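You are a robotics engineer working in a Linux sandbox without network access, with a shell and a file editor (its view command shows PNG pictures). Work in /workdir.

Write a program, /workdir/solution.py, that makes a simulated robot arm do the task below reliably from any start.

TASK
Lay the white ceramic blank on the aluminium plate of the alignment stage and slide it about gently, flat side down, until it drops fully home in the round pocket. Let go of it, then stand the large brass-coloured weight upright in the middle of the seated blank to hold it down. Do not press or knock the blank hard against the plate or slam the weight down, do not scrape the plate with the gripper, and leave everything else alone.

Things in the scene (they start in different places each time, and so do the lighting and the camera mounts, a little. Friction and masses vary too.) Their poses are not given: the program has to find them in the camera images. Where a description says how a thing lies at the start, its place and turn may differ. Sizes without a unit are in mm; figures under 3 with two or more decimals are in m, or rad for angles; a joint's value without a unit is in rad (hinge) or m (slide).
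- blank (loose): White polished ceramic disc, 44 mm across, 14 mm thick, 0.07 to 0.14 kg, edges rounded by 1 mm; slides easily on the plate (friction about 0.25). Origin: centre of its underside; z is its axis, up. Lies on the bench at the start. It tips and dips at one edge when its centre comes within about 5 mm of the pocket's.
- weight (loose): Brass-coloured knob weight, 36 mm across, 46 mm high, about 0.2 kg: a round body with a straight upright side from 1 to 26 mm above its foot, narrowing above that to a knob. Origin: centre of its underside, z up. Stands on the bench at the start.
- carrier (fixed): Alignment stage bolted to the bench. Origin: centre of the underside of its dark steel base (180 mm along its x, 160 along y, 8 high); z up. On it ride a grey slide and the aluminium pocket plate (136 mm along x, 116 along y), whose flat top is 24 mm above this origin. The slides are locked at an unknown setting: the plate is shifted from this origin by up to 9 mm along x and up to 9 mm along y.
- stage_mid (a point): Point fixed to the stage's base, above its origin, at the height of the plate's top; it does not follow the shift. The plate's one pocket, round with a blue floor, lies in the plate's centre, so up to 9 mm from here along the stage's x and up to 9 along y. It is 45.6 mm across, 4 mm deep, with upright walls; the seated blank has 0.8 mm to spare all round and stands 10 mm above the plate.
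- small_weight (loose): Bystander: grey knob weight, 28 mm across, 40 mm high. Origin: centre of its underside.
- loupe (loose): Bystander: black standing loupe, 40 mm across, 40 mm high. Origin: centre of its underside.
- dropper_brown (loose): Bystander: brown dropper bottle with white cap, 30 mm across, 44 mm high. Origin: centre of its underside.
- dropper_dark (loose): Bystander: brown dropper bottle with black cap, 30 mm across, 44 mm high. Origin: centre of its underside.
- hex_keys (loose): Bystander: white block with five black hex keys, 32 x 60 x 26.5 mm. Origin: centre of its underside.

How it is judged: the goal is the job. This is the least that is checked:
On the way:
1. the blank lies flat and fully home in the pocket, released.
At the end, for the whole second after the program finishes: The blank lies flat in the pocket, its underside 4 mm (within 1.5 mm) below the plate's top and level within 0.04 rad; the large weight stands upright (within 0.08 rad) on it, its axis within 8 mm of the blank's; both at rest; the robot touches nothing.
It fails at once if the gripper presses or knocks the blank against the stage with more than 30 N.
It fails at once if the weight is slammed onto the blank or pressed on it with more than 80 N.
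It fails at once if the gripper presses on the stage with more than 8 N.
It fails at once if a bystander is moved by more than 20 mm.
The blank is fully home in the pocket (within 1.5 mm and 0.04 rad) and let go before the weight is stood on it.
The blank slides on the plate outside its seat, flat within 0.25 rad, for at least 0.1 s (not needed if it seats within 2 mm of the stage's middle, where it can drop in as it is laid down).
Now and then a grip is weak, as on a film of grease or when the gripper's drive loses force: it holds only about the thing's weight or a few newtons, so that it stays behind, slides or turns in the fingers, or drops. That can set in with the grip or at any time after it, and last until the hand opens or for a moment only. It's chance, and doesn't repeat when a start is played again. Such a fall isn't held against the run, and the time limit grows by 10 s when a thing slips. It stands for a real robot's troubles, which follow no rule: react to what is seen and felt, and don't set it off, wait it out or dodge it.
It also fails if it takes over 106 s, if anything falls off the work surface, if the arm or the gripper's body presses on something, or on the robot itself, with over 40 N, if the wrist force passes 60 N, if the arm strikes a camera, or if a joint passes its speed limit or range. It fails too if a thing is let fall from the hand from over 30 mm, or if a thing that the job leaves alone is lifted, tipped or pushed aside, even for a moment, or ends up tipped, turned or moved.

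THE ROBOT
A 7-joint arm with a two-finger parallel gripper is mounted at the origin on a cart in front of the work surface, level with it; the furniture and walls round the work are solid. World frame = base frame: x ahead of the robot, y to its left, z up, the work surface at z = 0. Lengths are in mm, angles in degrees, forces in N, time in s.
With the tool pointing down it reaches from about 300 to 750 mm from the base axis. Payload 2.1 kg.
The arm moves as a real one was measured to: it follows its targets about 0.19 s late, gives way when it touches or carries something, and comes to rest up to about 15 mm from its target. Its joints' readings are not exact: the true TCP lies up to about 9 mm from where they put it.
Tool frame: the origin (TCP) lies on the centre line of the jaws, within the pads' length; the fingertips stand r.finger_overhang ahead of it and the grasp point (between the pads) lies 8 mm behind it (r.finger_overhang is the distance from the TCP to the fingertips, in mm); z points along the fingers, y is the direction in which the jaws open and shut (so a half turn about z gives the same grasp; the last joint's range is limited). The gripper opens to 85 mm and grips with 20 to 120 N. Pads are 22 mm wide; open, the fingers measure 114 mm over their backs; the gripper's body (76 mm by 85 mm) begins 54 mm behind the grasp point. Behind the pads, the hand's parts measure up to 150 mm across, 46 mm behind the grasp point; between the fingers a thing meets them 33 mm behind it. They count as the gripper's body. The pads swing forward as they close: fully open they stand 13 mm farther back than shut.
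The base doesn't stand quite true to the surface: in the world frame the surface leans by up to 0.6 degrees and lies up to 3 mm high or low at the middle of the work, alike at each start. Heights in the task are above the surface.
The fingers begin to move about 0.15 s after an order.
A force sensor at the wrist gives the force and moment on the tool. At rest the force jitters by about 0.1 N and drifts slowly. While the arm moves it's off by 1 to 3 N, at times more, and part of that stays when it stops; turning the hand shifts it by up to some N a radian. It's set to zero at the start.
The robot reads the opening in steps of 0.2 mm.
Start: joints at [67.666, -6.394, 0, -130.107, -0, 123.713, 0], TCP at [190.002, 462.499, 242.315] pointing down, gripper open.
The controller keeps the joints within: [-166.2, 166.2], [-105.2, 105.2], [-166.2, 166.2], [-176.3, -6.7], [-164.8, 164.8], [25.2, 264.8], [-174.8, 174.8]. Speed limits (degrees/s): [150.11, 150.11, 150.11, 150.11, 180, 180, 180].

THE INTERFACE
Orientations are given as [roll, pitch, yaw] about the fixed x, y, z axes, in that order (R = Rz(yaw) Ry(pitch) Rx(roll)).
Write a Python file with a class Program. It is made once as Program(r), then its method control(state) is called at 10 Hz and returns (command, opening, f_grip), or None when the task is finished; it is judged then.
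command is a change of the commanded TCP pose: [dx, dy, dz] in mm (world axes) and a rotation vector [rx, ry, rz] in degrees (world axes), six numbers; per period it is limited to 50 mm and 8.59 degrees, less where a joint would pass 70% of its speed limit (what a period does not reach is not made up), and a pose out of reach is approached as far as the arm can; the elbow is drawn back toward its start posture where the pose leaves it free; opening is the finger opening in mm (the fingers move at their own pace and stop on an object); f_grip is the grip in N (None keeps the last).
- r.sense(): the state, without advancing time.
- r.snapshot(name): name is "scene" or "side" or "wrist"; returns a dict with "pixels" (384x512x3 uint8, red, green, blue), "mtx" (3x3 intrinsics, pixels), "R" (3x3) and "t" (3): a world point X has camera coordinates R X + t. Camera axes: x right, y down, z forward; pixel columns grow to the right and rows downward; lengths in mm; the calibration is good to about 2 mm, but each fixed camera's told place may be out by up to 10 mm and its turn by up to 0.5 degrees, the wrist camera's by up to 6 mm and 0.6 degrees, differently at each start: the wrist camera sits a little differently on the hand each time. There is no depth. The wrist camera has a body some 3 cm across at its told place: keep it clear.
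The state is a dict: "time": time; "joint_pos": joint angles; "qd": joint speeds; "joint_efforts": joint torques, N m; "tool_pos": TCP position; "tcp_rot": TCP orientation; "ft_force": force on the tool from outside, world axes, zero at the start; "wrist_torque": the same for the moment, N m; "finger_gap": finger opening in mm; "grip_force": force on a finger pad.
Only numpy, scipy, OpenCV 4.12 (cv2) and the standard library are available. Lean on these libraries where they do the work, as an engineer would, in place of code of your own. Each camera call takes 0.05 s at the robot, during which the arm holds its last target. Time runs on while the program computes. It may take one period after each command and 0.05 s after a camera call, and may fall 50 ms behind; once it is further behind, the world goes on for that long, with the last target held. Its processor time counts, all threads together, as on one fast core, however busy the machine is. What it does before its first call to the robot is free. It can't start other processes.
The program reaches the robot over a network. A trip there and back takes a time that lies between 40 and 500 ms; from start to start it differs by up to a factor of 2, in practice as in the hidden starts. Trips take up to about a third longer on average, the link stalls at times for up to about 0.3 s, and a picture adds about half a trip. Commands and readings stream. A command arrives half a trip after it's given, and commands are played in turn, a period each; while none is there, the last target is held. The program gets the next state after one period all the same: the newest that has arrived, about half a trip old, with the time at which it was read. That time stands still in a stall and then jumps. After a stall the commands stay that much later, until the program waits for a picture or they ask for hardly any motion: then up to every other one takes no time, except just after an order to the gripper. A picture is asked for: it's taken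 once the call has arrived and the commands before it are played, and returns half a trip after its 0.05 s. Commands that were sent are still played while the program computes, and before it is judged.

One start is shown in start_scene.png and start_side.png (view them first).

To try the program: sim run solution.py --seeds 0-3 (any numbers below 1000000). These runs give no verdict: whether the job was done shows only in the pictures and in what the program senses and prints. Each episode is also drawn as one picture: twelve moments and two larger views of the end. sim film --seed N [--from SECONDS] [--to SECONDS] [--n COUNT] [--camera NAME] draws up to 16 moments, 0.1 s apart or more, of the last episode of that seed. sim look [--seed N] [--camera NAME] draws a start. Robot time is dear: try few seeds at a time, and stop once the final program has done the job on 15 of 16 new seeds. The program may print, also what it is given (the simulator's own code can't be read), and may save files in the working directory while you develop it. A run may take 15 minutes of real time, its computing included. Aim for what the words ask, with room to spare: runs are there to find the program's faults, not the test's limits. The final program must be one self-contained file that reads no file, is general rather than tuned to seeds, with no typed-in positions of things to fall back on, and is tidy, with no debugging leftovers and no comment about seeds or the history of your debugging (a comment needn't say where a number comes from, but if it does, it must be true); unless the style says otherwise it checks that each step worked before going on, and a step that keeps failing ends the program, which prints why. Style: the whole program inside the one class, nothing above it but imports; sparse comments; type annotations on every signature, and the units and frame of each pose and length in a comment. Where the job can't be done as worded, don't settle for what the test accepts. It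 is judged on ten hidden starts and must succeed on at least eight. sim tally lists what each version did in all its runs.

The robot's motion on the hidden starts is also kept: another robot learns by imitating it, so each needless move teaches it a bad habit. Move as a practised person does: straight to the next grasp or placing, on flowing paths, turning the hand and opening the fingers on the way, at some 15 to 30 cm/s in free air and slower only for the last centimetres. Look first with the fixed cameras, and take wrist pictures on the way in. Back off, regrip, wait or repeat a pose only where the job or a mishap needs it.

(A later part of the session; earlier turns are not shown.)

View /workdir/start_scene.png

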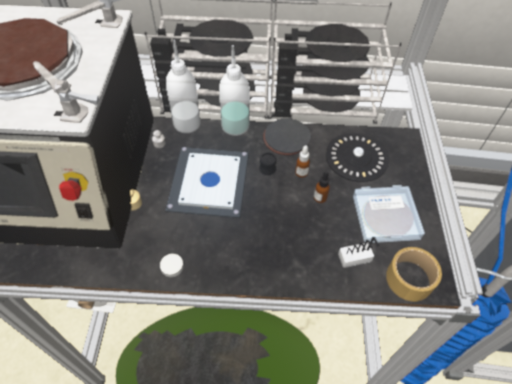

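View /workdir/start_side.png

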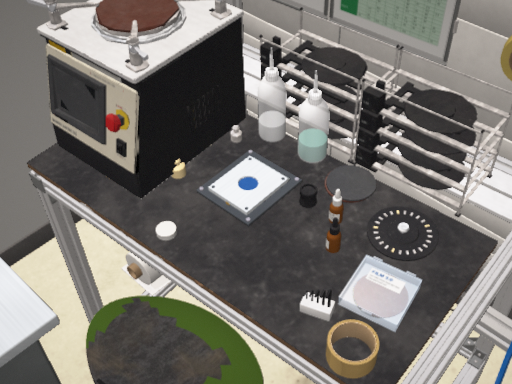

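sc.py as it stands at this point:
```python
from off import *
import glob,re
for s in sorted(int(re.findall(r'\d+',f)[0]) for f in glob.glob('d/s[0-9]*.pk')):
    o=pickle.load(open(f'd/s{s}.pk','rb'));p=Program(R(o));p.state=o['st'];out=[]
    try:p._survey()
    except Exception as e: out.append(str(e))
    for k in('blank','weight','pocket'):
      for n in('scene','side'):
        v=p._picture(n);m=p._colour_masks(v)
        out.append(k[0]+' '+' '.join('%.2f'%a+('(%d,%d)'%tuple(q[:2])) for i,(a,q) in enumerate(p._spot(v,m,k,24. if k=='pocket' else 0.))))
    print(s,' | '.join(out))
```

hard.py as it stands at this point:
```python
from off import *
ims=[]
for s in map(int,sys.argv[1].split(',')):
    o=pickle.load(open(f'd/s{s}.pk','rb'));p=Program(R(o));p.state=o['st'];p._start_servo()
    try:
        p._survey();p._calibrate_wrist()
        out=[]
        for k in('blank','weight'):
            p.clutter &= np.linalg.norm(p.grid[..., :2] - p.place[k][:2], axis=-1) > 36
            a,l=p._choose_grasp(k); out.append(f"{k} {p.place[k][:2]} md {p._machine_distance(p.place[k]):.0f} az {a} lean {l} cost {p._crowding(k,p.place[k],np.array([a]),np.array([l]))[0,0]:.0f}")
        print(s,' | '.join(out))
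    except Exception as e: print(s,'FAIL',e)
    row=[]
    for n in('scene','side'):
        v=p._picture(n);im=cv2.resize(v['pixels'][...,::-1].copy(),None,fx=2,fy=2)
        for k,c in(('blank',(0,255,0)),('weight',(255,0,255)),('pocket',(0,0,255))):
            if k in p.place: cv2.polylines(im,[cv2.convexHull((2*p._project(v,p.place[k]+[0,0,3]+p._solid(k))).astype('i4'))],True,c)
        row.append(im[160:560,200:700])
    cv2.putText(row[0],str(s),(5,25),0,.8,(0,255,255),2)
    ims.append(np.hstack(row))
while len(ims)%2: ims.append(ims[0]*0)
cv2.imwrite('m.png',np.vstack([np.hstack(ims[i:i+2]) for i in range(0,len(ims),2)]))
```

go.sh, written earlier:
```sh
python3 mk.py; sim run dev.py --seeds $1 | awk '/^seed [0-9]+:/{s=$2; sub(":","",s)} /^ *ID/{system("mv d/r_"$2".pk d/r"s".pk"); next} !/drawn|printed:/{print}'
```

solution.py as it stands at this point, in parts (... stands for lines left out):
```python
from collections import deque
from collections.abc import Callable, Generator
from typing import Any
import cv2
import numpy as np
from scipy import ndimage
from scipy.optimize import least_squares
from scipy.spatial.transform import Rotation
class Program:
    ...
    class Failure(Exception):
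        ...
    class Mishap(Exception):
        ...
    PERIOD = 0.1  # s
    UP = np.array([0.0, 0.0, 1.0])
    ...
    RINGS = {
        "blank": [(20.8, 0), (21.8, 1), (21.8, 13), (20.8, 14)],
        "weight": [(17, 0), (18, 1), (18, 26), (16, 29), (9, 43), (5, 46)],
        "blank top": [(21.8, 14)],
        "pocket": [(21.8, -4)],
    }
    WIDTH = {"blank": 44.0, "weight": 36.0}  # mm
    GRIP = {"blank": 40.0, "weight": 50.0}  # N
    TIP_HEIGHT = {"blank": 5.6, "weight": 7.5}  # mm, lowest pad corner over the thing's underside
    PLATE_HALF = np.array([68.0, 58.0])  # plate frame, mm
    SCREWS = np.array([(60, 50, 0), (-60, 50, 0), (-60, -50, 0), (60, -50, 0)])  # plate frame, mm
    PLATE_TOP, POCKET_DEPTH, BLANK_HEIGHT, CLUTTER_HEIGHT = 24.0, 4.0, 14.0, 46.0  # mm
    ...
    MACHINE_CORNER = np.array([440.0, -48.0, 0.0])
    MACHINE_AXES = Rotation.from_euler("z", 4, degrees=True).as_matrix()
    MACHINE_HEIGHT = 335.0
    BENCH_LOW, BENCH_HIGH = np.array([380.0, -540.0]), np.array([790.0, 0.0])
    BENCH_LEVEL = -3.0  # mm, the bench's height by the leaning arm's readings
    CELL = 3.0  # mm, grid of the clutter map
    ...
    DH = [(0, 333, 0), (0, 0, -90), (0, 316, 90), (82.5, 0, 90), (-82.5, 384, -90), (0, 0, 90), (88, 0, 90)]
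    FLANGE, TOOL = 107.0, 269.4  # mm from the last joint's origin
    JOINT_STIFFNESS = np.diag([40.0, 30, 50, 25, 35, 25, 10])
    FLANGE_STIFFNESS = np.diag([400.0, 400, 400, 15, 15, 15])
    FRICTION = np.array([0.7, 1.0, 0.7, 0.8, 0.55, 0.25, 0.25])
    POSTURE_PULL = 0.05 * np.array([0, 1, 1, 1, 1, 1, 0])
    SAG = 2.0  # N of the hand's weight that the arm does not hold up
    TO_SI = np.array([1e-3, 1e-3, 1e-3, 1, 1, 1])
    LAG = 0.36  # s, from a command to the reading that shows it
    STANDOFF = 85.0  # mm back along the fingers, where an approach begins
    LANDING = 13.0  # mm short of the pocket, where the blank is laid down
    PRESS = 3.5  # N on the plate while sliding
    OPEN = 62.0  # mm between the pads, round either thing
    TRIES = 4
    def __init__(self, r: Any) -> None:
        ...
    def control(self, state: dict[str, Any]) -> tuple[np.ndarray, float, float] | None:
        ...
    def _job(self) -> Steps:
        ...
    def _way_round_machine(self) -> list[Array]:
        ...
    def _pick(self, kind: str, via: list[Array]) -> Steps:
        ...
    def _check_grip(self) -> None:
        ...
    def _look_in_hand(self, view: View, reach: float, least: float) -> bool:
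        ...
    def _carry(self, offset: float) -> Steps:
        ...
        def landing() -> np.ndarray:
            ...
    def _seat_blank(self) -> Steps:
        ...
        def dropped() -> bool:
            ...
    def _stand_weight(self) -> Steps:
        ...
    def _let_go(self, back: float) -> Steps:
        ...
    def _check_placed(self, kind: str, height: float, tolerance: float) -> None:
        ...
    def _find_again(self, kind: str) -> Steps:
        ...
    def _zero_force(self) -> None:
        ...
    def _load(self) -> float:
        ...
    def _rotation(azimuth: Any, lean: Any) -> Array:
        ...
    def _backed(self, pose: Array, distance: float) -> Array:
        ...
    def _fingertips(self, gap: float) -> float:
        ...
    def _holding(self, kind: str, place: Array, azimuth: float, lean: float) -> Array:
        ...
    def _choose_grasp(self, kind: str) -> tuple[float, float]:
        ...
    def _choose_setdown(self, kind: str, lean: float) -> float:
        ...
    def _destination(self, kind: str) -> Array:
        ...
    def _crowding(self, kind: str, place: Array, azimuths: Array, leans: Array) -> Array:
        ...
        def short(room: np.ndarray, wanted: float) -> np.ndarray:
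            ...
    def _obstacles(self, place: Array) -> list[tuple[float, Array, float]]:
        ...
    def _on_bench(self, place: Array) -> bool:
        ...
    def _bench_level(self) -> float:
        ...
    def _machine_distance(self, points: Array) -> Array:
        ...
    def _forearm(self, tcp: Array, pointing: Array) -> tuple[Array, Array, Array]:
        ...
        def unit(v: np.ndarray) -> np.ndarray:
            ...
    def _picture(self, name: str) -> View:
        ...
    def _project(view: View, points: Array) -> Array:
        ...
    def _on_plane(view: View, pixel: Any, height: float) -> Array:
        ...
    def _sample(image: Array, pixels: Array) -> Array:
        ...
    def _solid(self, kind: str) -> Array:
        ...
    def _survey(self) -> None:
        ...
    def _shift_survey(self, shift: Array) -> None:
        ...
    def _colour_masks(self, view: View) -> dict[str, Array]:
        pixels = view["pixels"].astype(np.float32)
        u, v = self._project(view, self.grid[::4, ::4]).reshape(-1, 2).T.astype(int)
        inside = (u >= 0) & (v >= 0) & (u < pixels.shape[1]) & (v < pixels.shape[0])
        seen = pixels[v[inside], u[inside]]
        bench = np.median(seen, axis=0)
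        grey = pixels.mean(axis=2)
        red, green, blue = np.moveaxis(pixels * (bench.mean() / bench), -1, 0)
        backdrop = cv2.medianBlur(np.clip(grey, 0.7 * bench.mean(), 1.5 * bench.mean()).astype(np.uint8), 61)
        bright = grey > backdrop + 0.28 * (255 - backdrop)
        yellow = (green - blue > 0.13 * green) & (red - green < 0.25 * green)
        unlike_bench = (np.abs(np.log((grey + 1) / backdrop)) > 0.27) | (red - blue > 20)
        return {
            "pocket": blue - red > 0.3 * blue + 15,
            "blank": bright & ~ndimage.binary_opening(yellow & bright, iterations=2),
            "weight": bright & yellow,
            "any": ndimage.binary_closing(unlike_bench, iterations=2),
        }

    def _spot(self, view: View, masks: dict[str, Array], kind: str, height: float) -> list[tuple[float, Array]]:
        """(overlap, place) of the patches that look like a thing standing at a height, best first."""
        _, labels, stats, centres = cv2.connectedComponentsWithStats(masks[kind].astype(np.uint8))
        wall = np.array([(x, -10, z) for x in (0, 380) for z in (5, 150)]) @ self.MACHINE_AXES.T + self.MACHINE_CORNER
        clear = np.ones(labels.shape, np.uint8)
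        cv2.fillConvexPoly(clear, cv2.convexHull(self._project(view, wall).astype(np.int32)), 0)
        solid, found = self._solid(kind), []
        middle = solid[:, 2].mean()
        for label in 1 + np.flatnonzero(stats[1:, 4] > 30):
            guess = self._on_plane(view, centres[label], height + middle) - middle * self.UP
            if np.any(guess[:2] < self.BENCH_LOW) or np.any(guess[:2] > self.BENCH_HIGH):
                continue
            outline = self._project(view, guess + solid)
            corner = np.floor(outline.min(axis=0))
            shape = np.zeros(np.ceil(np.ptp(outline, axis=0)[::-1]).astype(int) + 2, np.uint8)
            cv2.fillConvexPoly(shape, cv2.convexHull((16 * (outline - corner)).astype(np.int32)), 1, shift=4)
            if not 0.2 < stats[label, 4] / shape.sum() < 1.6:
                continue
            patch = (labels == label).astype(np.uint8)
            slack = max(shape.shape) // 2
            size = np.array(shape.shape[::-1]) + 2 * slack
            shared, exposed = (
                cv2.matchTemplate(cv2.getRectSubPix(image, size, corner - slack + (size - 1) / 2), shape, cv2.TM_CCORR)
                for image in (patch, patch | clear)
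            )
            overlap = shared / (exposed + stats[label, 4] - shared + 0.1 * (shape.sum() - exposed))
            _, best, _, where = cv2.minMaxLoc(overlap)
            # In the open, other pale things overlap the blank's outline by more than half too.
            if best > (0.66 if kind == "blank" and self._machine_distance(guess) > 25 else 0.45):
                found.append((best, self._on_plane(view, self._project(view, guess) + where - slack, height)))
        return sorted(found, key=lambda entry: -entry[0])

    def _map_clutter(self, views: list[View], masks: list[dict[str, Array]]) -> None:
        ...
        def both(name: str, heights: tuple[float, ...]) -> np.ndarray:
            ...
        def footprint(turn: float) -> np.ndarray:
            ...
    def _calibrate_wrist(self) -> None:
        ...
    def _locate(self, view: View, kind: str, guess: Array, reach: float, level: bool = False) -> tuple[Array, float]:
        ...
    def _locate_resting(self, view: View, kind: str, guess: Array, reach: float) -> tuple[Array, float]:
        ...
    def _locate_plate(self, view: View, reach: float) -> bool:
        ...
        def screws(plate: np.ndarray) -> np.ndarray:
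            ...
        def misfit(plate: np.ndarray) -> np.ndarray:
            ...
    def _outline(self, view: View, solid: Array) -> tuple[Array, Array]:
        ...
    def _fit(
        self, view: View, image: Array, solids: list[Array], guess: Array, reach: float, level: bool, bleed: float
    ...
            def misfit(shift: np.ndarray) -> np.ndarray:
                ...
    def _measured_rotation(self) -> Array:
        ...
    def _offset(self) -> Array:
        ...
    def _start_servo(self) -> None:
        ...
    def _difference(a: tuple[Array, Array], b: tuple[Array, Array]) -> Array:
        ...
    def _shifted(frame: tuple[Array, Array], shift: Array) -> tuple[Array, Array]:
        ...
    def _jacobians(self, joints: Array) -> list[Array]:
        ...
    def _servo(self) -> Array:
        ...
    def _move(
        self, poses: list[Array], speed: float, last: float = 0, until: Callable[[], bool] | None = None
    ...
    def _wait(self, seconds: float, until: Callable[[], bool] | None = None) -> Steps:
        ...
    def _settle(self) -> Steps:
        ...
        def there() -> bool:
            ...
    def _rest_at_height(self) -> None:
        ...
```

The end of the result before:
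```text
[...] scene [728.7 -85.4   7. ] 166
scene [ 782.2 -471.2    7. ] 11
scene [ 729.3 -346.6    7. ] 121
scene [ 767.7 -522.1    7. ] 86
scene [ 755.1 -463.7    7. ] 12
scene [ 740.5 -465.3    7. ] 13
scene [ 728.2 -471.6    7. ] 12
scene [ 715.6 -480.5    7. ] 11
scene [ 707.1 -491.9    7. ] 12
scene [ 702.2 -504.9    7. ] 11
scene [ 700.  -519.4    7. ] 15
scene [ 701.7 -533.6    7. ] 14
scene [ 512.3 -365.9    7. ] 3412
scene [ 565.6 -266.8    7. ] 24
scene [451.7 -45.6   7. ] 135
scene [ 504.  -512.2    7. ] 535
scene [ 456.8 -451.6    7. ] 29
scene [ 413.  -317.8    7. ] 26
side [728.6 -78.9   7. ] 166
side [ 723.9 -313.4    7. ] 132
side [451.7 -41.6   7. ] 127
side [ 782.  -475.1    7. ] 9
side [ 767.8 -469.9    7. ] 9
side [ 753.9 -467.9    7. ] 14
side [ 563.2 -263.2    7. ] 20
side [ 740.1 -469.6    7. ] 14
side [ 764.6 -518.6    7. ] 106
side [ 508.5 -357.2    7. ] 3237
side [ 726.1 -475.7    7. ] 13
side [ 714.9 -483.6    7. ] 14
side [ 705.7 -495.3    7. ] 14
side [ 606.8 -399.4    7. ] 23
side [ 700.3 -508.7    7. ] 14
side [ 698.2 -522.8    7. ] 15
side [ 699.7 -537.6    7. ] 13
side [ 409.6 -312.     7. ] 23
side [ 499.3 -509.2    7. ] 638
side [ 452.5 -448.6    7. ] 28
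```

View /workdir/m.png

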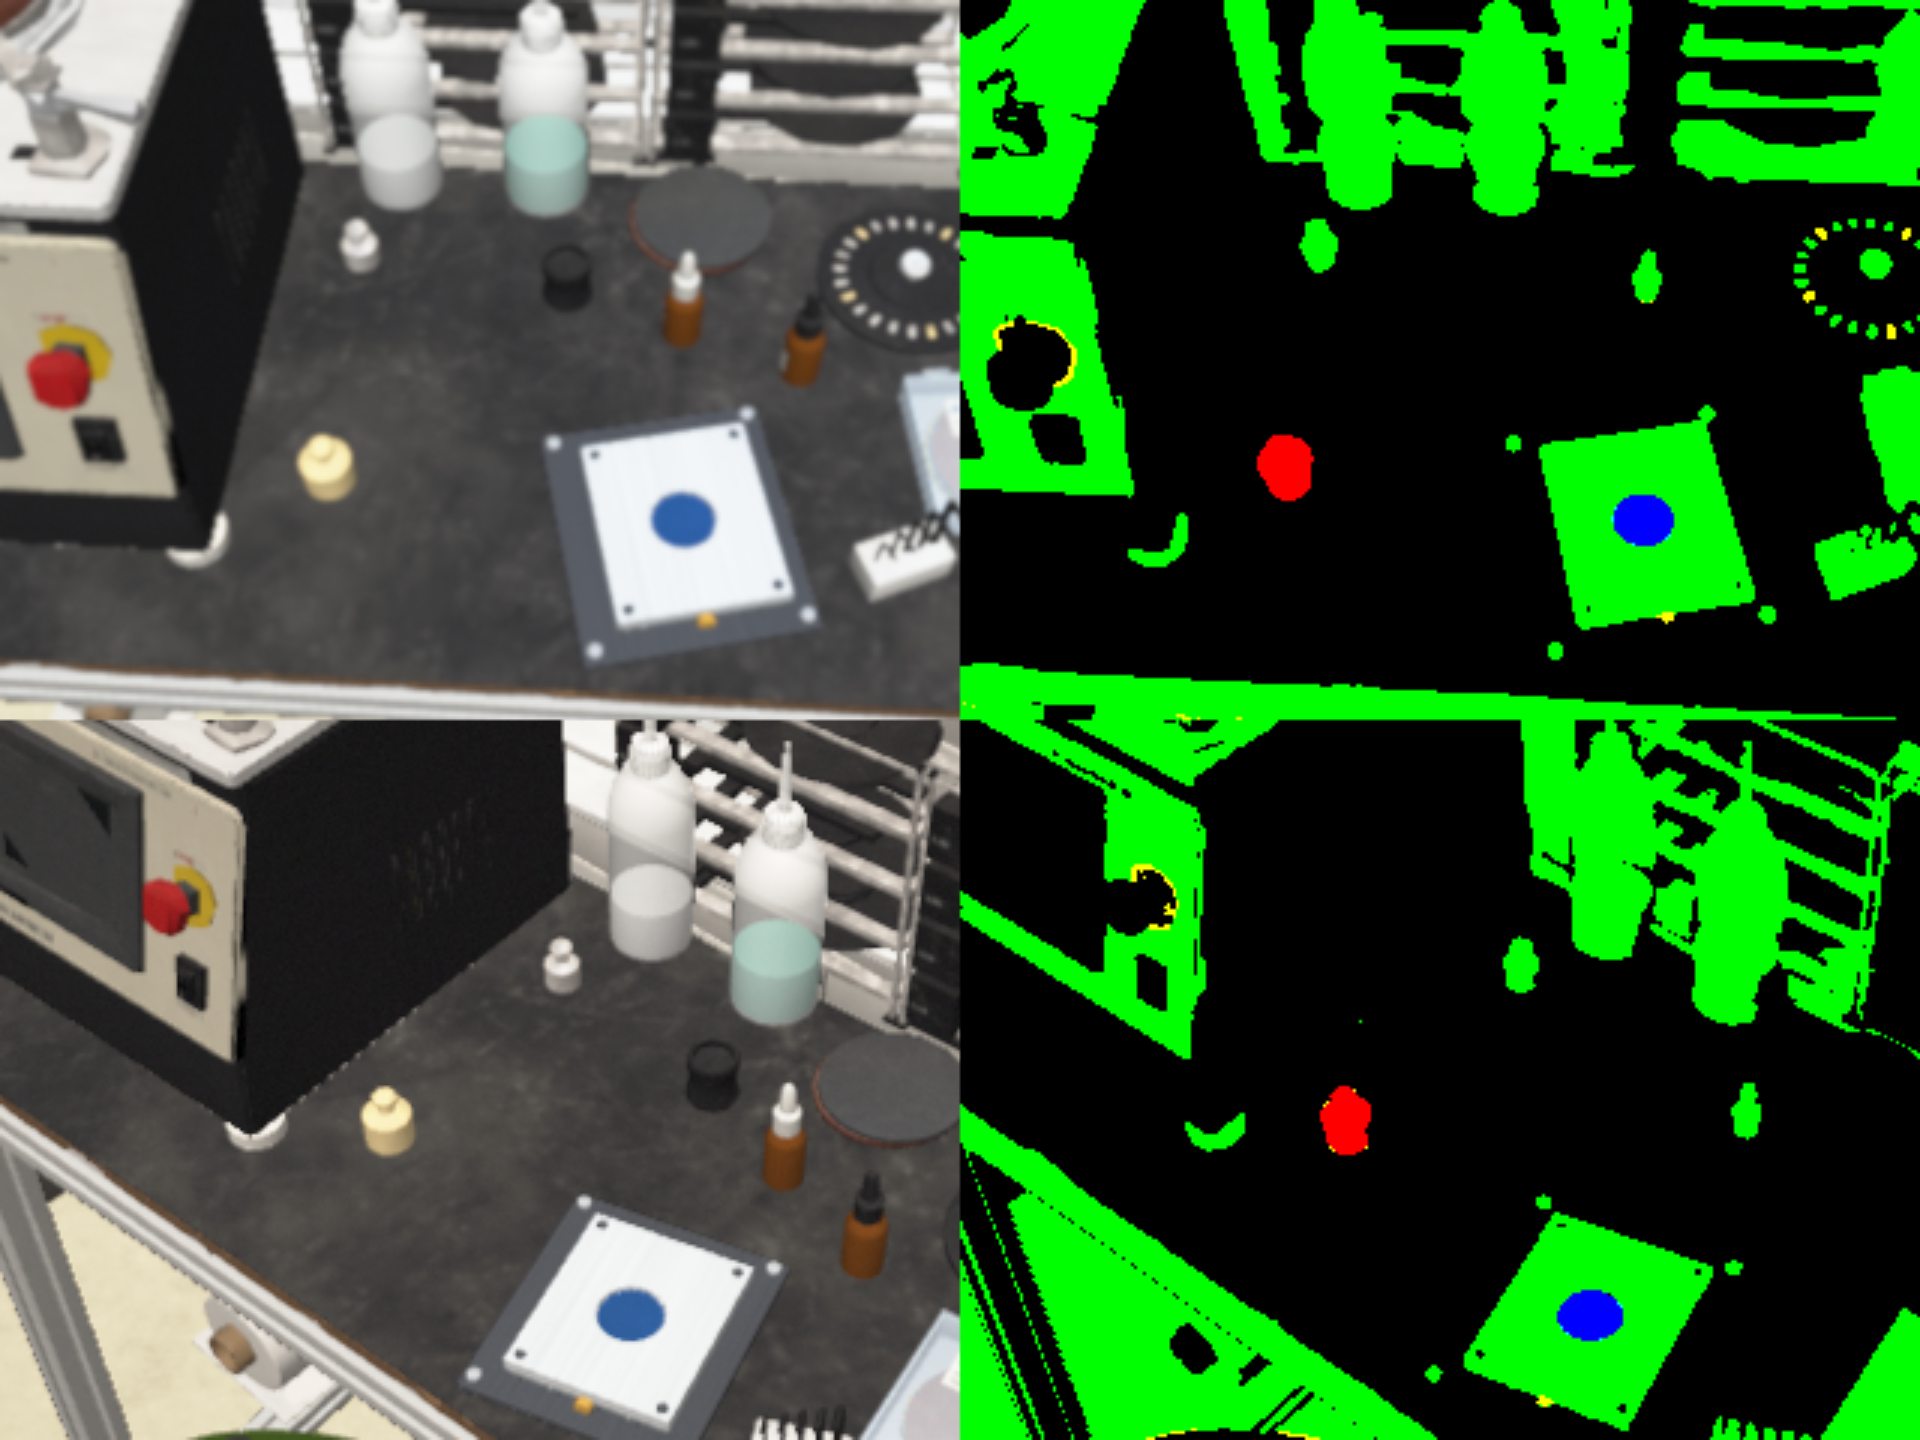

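```bash
cd /workdir && python3 - <<'E'
s=open('solution.py').read()
def rep(a,b):
    global s
    assert s.count(a)==1,a
    s=s.replace(a,b)
rep('''        wall = np.array([(x, -10, z) for x in (0, 380) for z in (5, 150)]) @ self.MACHINE_AXES.T + self.MACHINE_CORNER
        clear = np.ones(labels.shape, np.uint8)
        cv2.fillConvexPoly(clear, cv2.convexHull(self._project(view, wall).astype(np.int32)), 0)
''','''        block = np.array([(x, y, z) for x in (0, 380) for y in (-10, 150) for z in (5, 150)])  # machine frame, mm
        casing = self._project(view, block @ self.MACHINE_AXES.T + self.MACHINE_CORNER)
        clear = np.ones(labels.shape, np.uint8)
        cv2.fillConvexPoly(clear, cv2.convexHull(casing.astype(np.int32)), 0)
''')
rep('0.66 if kind','0.73 if kind')
rep('"weight": bright & yellow,','"weight": yellow & (grey > 1.3 * backdrop),')
rep('blue - red > 0.3 * blue + 15','blue - red > 0.15 * blue + 20')
open('solution.py','w').write(s)
E
python3 sc.py; python3 hard.py 207,217,243,262,215,267,248,269
```

View /workdir/m.png

```text
0 b 0.93(439,-118) | b 0.90(430,-117) | w 0.92(681,-168) | w 0.92(672,-165) | p 0.89(547,-268) | p 0.89(540,-266)
1 b 0.92(606,-42) | b 0.92(599,-51) | w 0.93(698,-87) | w 0.87(695,-99) | p 0.96(590,-213) | p 0.88(586,-223)
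2 b 0.95(510,-223) | b 0.91(525,-217) | w 0.88(508,-108) | w 0.85(525,-103) | p 0.91(548,-347) | p 0.94(565,-342)
3 b 0.89(640,-101) | b 0.77(641,-110) | w 0.88(425,-67) | w 0.85(428,-73) | p 0.96(508,-286) | p 0.92(511,-292)
4 b 0.93(534,-90) | b 0.78(535,-92) | w 0.92(567,-176) | w 0.89(566,-183) | p 0.89(552,-354) | p 0.89(550,-359)
5 b 0.96(443,-69) | b 0.93(440,-61) | w 0.90(623,-169) | w 0.93(624,-164) | p 0.94(529,-344) | p 0.96(527,-338)
6 b 0.94(688,-233) | b 0.92(688,-232) | w 0.94(572,-47) | w 0.96(578,-46) | p 0.91(549,-339) | p 0.94(551,-336)
7 b 0.91(596,-70) | b 0.90(595,-60) | w 0.92(417,-158) | w 0.93(418,-150) | p 0.91(554,-211) | p 0.92(556,-202)
8 b 0.89(656,-42) | b 0.87(644,-46) | w 0.91(437,-169) | w 0.87(429,-172) | p 0.88(512,-290) | p 0.89(504,-293)
9 b 0.96(483,-127) | b 0.88(475,-124) | w 0.91(604,-179) | w 0.89(597,-176) | p 0.90(548,-306) | p 0.88(542,-304)
10 b 0.97(590,-233) | b 0.95(581,-222) | w 0.93(476,-113) | w 0.92(470,-103) | p 0.95(513,-348) | p 0.92(507,-338)
11 b 0.96(475,-173) | b 0.94(490,-160) | w 0.92(569,-145) | w 0.91(587,-130) | p 0.91(534,-386) | p 0.91(551,-375)
12 b 0.93(539,-229) | b 0.90(535,-217) | w 0.94(474,-92) | w 0.94(469,-78) | p 0.89(516,-371) | p 0.92(514,-360)
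13 b 0.75(570,-27) | b 0.82(559,-26) | w 0.92(566,-131) | w 0.93(561,-130) | p 0.93(562,-343) | p 0.92(557,-343)
14 b 0.96(481,-59) | b 0.96(477,-72) | w 0.90(618,-167) | w 0.83(612,-179) | p 0.93(581,-329) | p 0.95(578,-339)
15 b 0.93(550,-74) | b 0.90(550,-70) | w 0.92(514,-181) | w 0.90(517,-175) | p 0.87(545,-345) | p 0.89(545,-341)
16 b 0.89(542,-122) | b 0.80(552,-125) | w 0.95(652,-42) | w 0.96(664,-45) | p 0.93(546,-320) | p 0.94(558,-327)
17 b 0.97(489,-152) | b 0.94(475,-164) | w 0.94(545,-49) | w 0.94(533,-63) | p 0.90(548,-296) | p 0.88(535,-308)
18 b 0.94(573,-145) | b 0.92(570,-127) | w 0.93(625,-49) | w 0.96(623,-28) | p 0.88(612,-270) | p 0.88(611,-254)
19 b 0.95(529,-66) | b 0.94(542,-65) | w 0.93(465,-142) | w 0.92(480,-142) | p 0.90(548,-292) | p 0.93(563,-292)
20 b 0.92(443,-107) | b 0.96(440,-107) | w 0.72(604,-210) | w 0.75(600,-208) | p 0.91(537,-371) | p 0.89(536,-367)
21 b 0.92(682,-70) | b 0.88(661,-82) | w 0.93(427,-259) | w 0.92(414,-264) | p 0.95(578,-308) | p 0.90(562,-313)
22 b 0.90(520,-250) | b 0.82(532,-247) | w 0.91(575,-189) | w 0.92(589,-185) | p 0.89(557,-383) | p 0.91(570,-383)
23 b 0.98(599,-54) | b 0.94(585,-57) | w 0.92(473,-45) | w 0.94(460,-47) | p 0.92(516,-256) | p 0.90(506,-257)
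107 the blank is not in sight | b  | b  | w 0.92(592,-102) | w 0.90(579,-99) | p 0.87(548,-278) | p 0.90(538,-272)
205 b 0.88(658,-29) | b 0.93(654,-23) 0.51(595,-37) | w 0.89(588,-80) | w 0.85(587,-75) | p 0.88(520,-330) | p 0.90(519,-324)
207 b 0.96(519,-153) | b 0.94(511,-136) | w 0.91(568,-51) | w 0.97(557,-34) | p 0.90(512,-317) | p 0.88(507,-298)
208 b 0.86(584,-33) | b 0.87(585,-25) | w 0.96(474,-143) | w 0.87(479,-135) | p 0.93(574,-327) | p 0.93(580,-317)
215 b 0.94(685,-142) | b 0.92(686,-124) | w 0.93(462,-78) | w 0.93(460,-60) | p 0.91(565,-291) | p 0.88(568,-275)
217 b 0.96(459,-247) | b 0.91(448,-262) | w 0.93(609,-23) | w 0.91(594,-31) | p 0.90(653,-191) | p 0.91(642,-206)
221 b 0.89(658,-38) | b 0.92(644,-34) | w 0.92(560,-91) | w 0.92(548,-88) | p 0.93(522,-352) | p 0.91(509,-344)
231 b 0.87(573,-36) | b 0.87(569,-36) | w 0.92(533,-185) | w 0.81(533,-185) | p 0.89(568,-325) | p 0.93(569,-327)
233 b 0.93(453,-45) | b 0.91(448,-51) | w 0.92(621,-93) | w 0.87(617,-101) | p 0.95(546,-340) | p 0.92(541,-345)
243 b 0.95(531,-219) | b 0.91(528,-231) | w 0.88(636,-37) | w 0.92(632,-48) | p 0.87(570,-349) | p 0.89(570,-359)
248 b 0.87(617,-34) | b 0.86(604,-38) | w 0.93(495,-80) | w 0.92(487,-85) | p 0.92(542,-245) | p 0.94(534,-249)
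262 b 0.90(632,-83) | b 0.87(624,-88) | w 0.91(548,-28) | w 0.94(541,-30) | p 0.92(581,-322) | p 0.92(577,-328)
267 b 0.76(462,-35) | b 0.82(459,-28) | w 0.92(519,-113) | w 0.93(519,-110) | p 0.87(508,-364) | p 0.91(505,-362)
269 b 0.95(576,-38) | b 0.95(565,-39) | w 0.91(479,-97) | w 0.90(471,-100) | p 0.90(618,-219) | p 0.88(609,-220)
207 blank [ 515.9 -145.4] md 102 az -90.0 lean 20.0 cost 0 | weight [561.8 -43.4] md 4 az -90.0 lean 45.0 cost 39
217 blank [ 453.9 -255.1] md 208 az -90.0 lean 10.0 cost 0 | weight [603.9 -25.4] md -11 az -90.0 lean 45.0 cost 393
243 blank [ 529.6 -225.6] md 183 az -90.0 lean 10.0 cost 0 | weight [634.8 -43.1] md 9 az -70.0 lean 45.0 cost 563
262 blank [628.4 -86.4] md 51 az -110.0 lean 35.0 cost 0 | weight [545.4 -28.4] md -12 az -90.0 lean 45.0 cost 438
215 blank [ 685.6 -133.3] md 102 az -120.0 lean 25.0 cost 0 | weight [461.5 -69.7] md 23 az -90.0 lean 40.0 cost 0
267 blank [460.9 -32.1] md -14 az -140.0 lean 45.0 cost 476 | weight [ 519.3 -112. ] md 69 az -90.0 lean 30.0 cost 0
248 blank [610.9 -36.6] md 1 az -90.0 lean 45.0 cost 86 | weight [491.6 -83.2] md 39 az -90.0 lean 35.0 cost 0
269 blank [571. -39.] md 0 az -80.0 lean 45.0 cost 136 | weight [475.3 -99.4] md 54 az -90.0 lean 30.0 cost 0
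```

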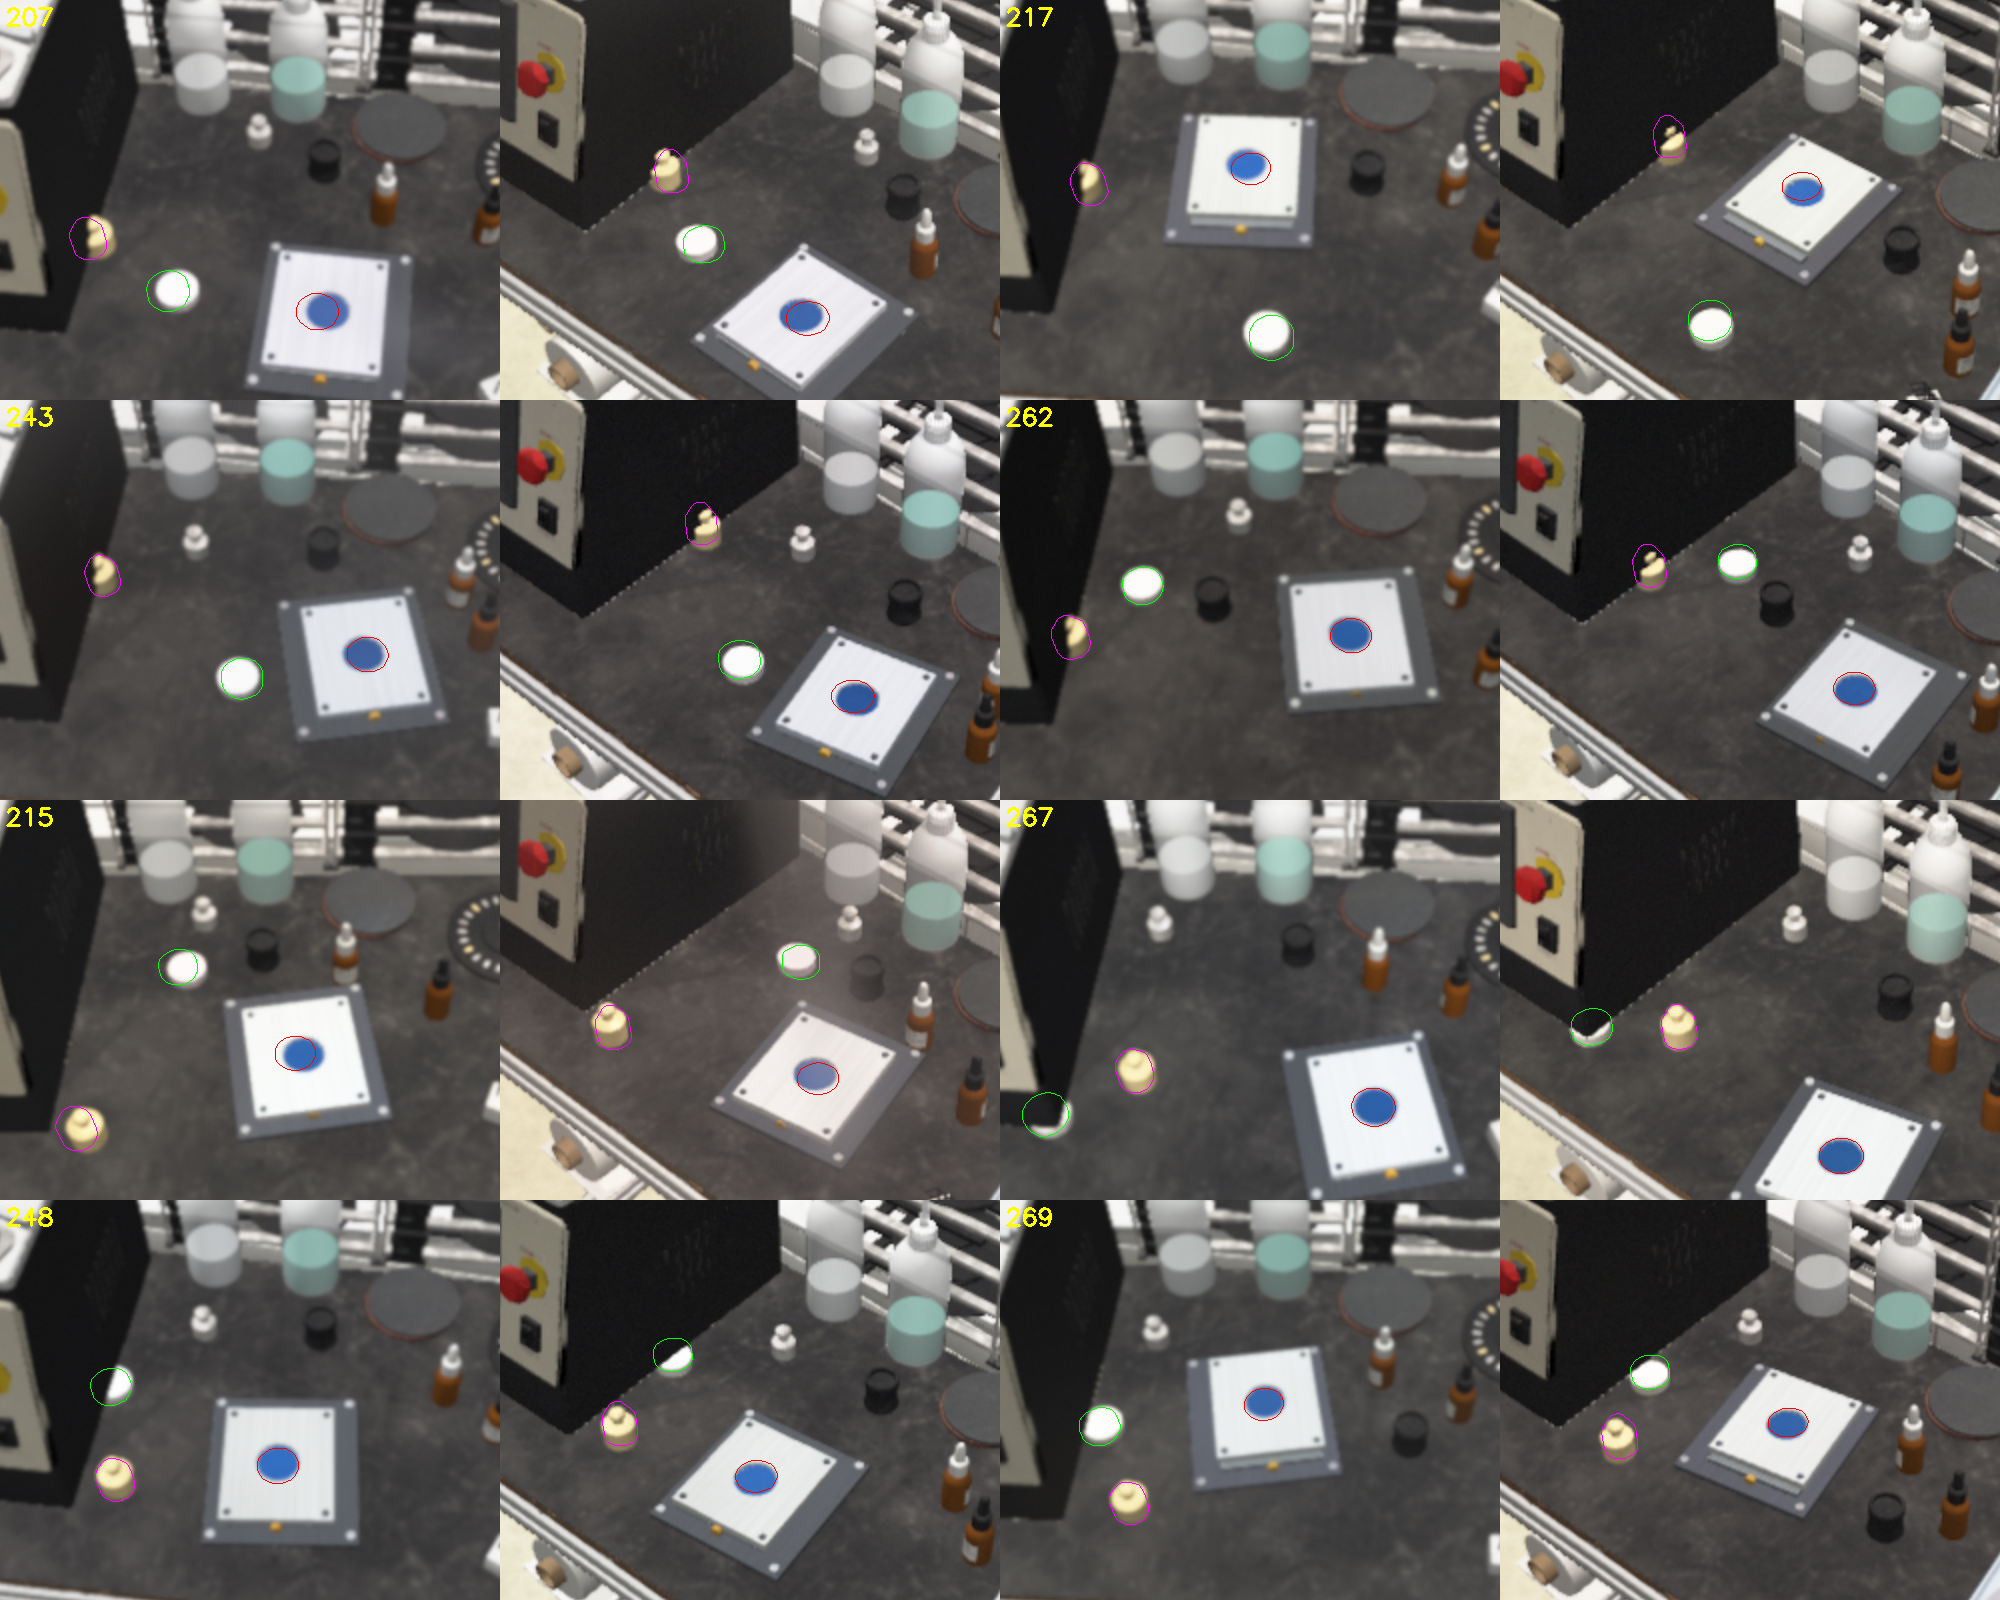

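```bash
cd /workdir && ./go.sh 217,267,205 2>&1 || bash go.sh 217,267,205; cat show.py | head -40
```

```text
bash: line 99: ./go.sh: Permission denied
seed 217: ran (29.09 s, 0.28 s of it while the program computed)
  peaks (forces smoothed over 0.04 s; joint_speed as a share of its limit): {'wrist_N': 4.94, 'joint_speed': 0.29}
    The blank is in place, 1.0 mm from the pocket's axis.
    The weight is in place, 0.3 mm from the pocket's axis.
    Done: the blank is home and the weight stands on it.
seed 267: ran (28.42 s, 0.07 s of it while the program computed)
  peaks (forces smoothed over 0.04 s; joint_speed as a share of its limit): {'wrist_N': 4.71, 'joint_speed': 0.54}
    The blank is in place, 1.3 mm from the pocket's axis.
    The weight is in place, 2.5 mm from the pocket's axis.
    Done: the blank is home and the weight stands on it.
seed 205: ran (28.64 s, 0.07 s of it while the program computed)
  peaks (forces smoothed over 0.04 s; joint_speed as a share of its limit): {'wrist_N': 3.62, 'joint_speed': 0.37}
    The blank is in place, 0.6 mm from the pocket's axis.
    The weight is in place, 2.4 mm from the pocket's axis.
    Done: the blank is home and the weight stands on it.
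3 run
import pickle,sys,cv2,numpy as np
from solution import Program
from scipy.spatial.transform import Rotation as Ro
np.set_printoptions(precision=1,suppress=True,linewidth=200)
def load(s):
    f=open(f'd/r{s}.pk','rb');o=[]
    while 1:
        try:o.append(pickle.load(f))
        except Exception: return o
if __name__=='__main__':
  p=Program(None)
  if len(sys.argv)>2:
    a,b=map(float,sys.argv[2:4]);k=int(sys.argv[4]) if len(sys.argv)>4 else 1
    for i,x in enumerate(load(sys.argv[1])):
        if x[0]=='pic' and a<x[3]['time']<b: print('pic',x[1])
        if x[0]=='st' and a<x[1]['time']<b and i%k==0:
            st=x[1];er=(Ro.from_euler('xyz',st['tcp_rot'],degrees=True)*Ro.from_matrix(p._rotation(*x[2][3:])).inv()).as_rotvec(degrees=True)
            print('%.1f'%st['time'],x[2],st['tool_pos']-x[2][:3],er,'F',st['ft_force'],'tr',x[3][:3],'p%.1f g%.1f/%.0f'%(x[4],st['finger_gap'],st['grip_force']))
  else:
    I=[]
    for s in sys.argv[1].split(','):
      for x in load(s):
        if x[0]=='pic':
            v=x[2];im=v['pixels'][...,::-1].copy()
            if 'hand' in v: I.append(im);cv2.putText(im,'%s %.1f'%(s,x[3]['time']),(5,20),0,.6,(0,0,255),2)
        if x[0]=='fit':
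            for so in x[1]:
                for q in p._project(v,p._outline(v,x[3][0]+so)[0])[::2]: cv2.circle(im,tuple((q*16).astype(int).tolist()),12,(0,0,255),-1,cv2.LINE_AA,4)
            
    I+=[I[0]*0]*(-len(I)%4)
    cv2.imwrite('m2.png',np.vstack([np.hstack(I[i:i+4]) for i in range(0,len(I),4)]))
```

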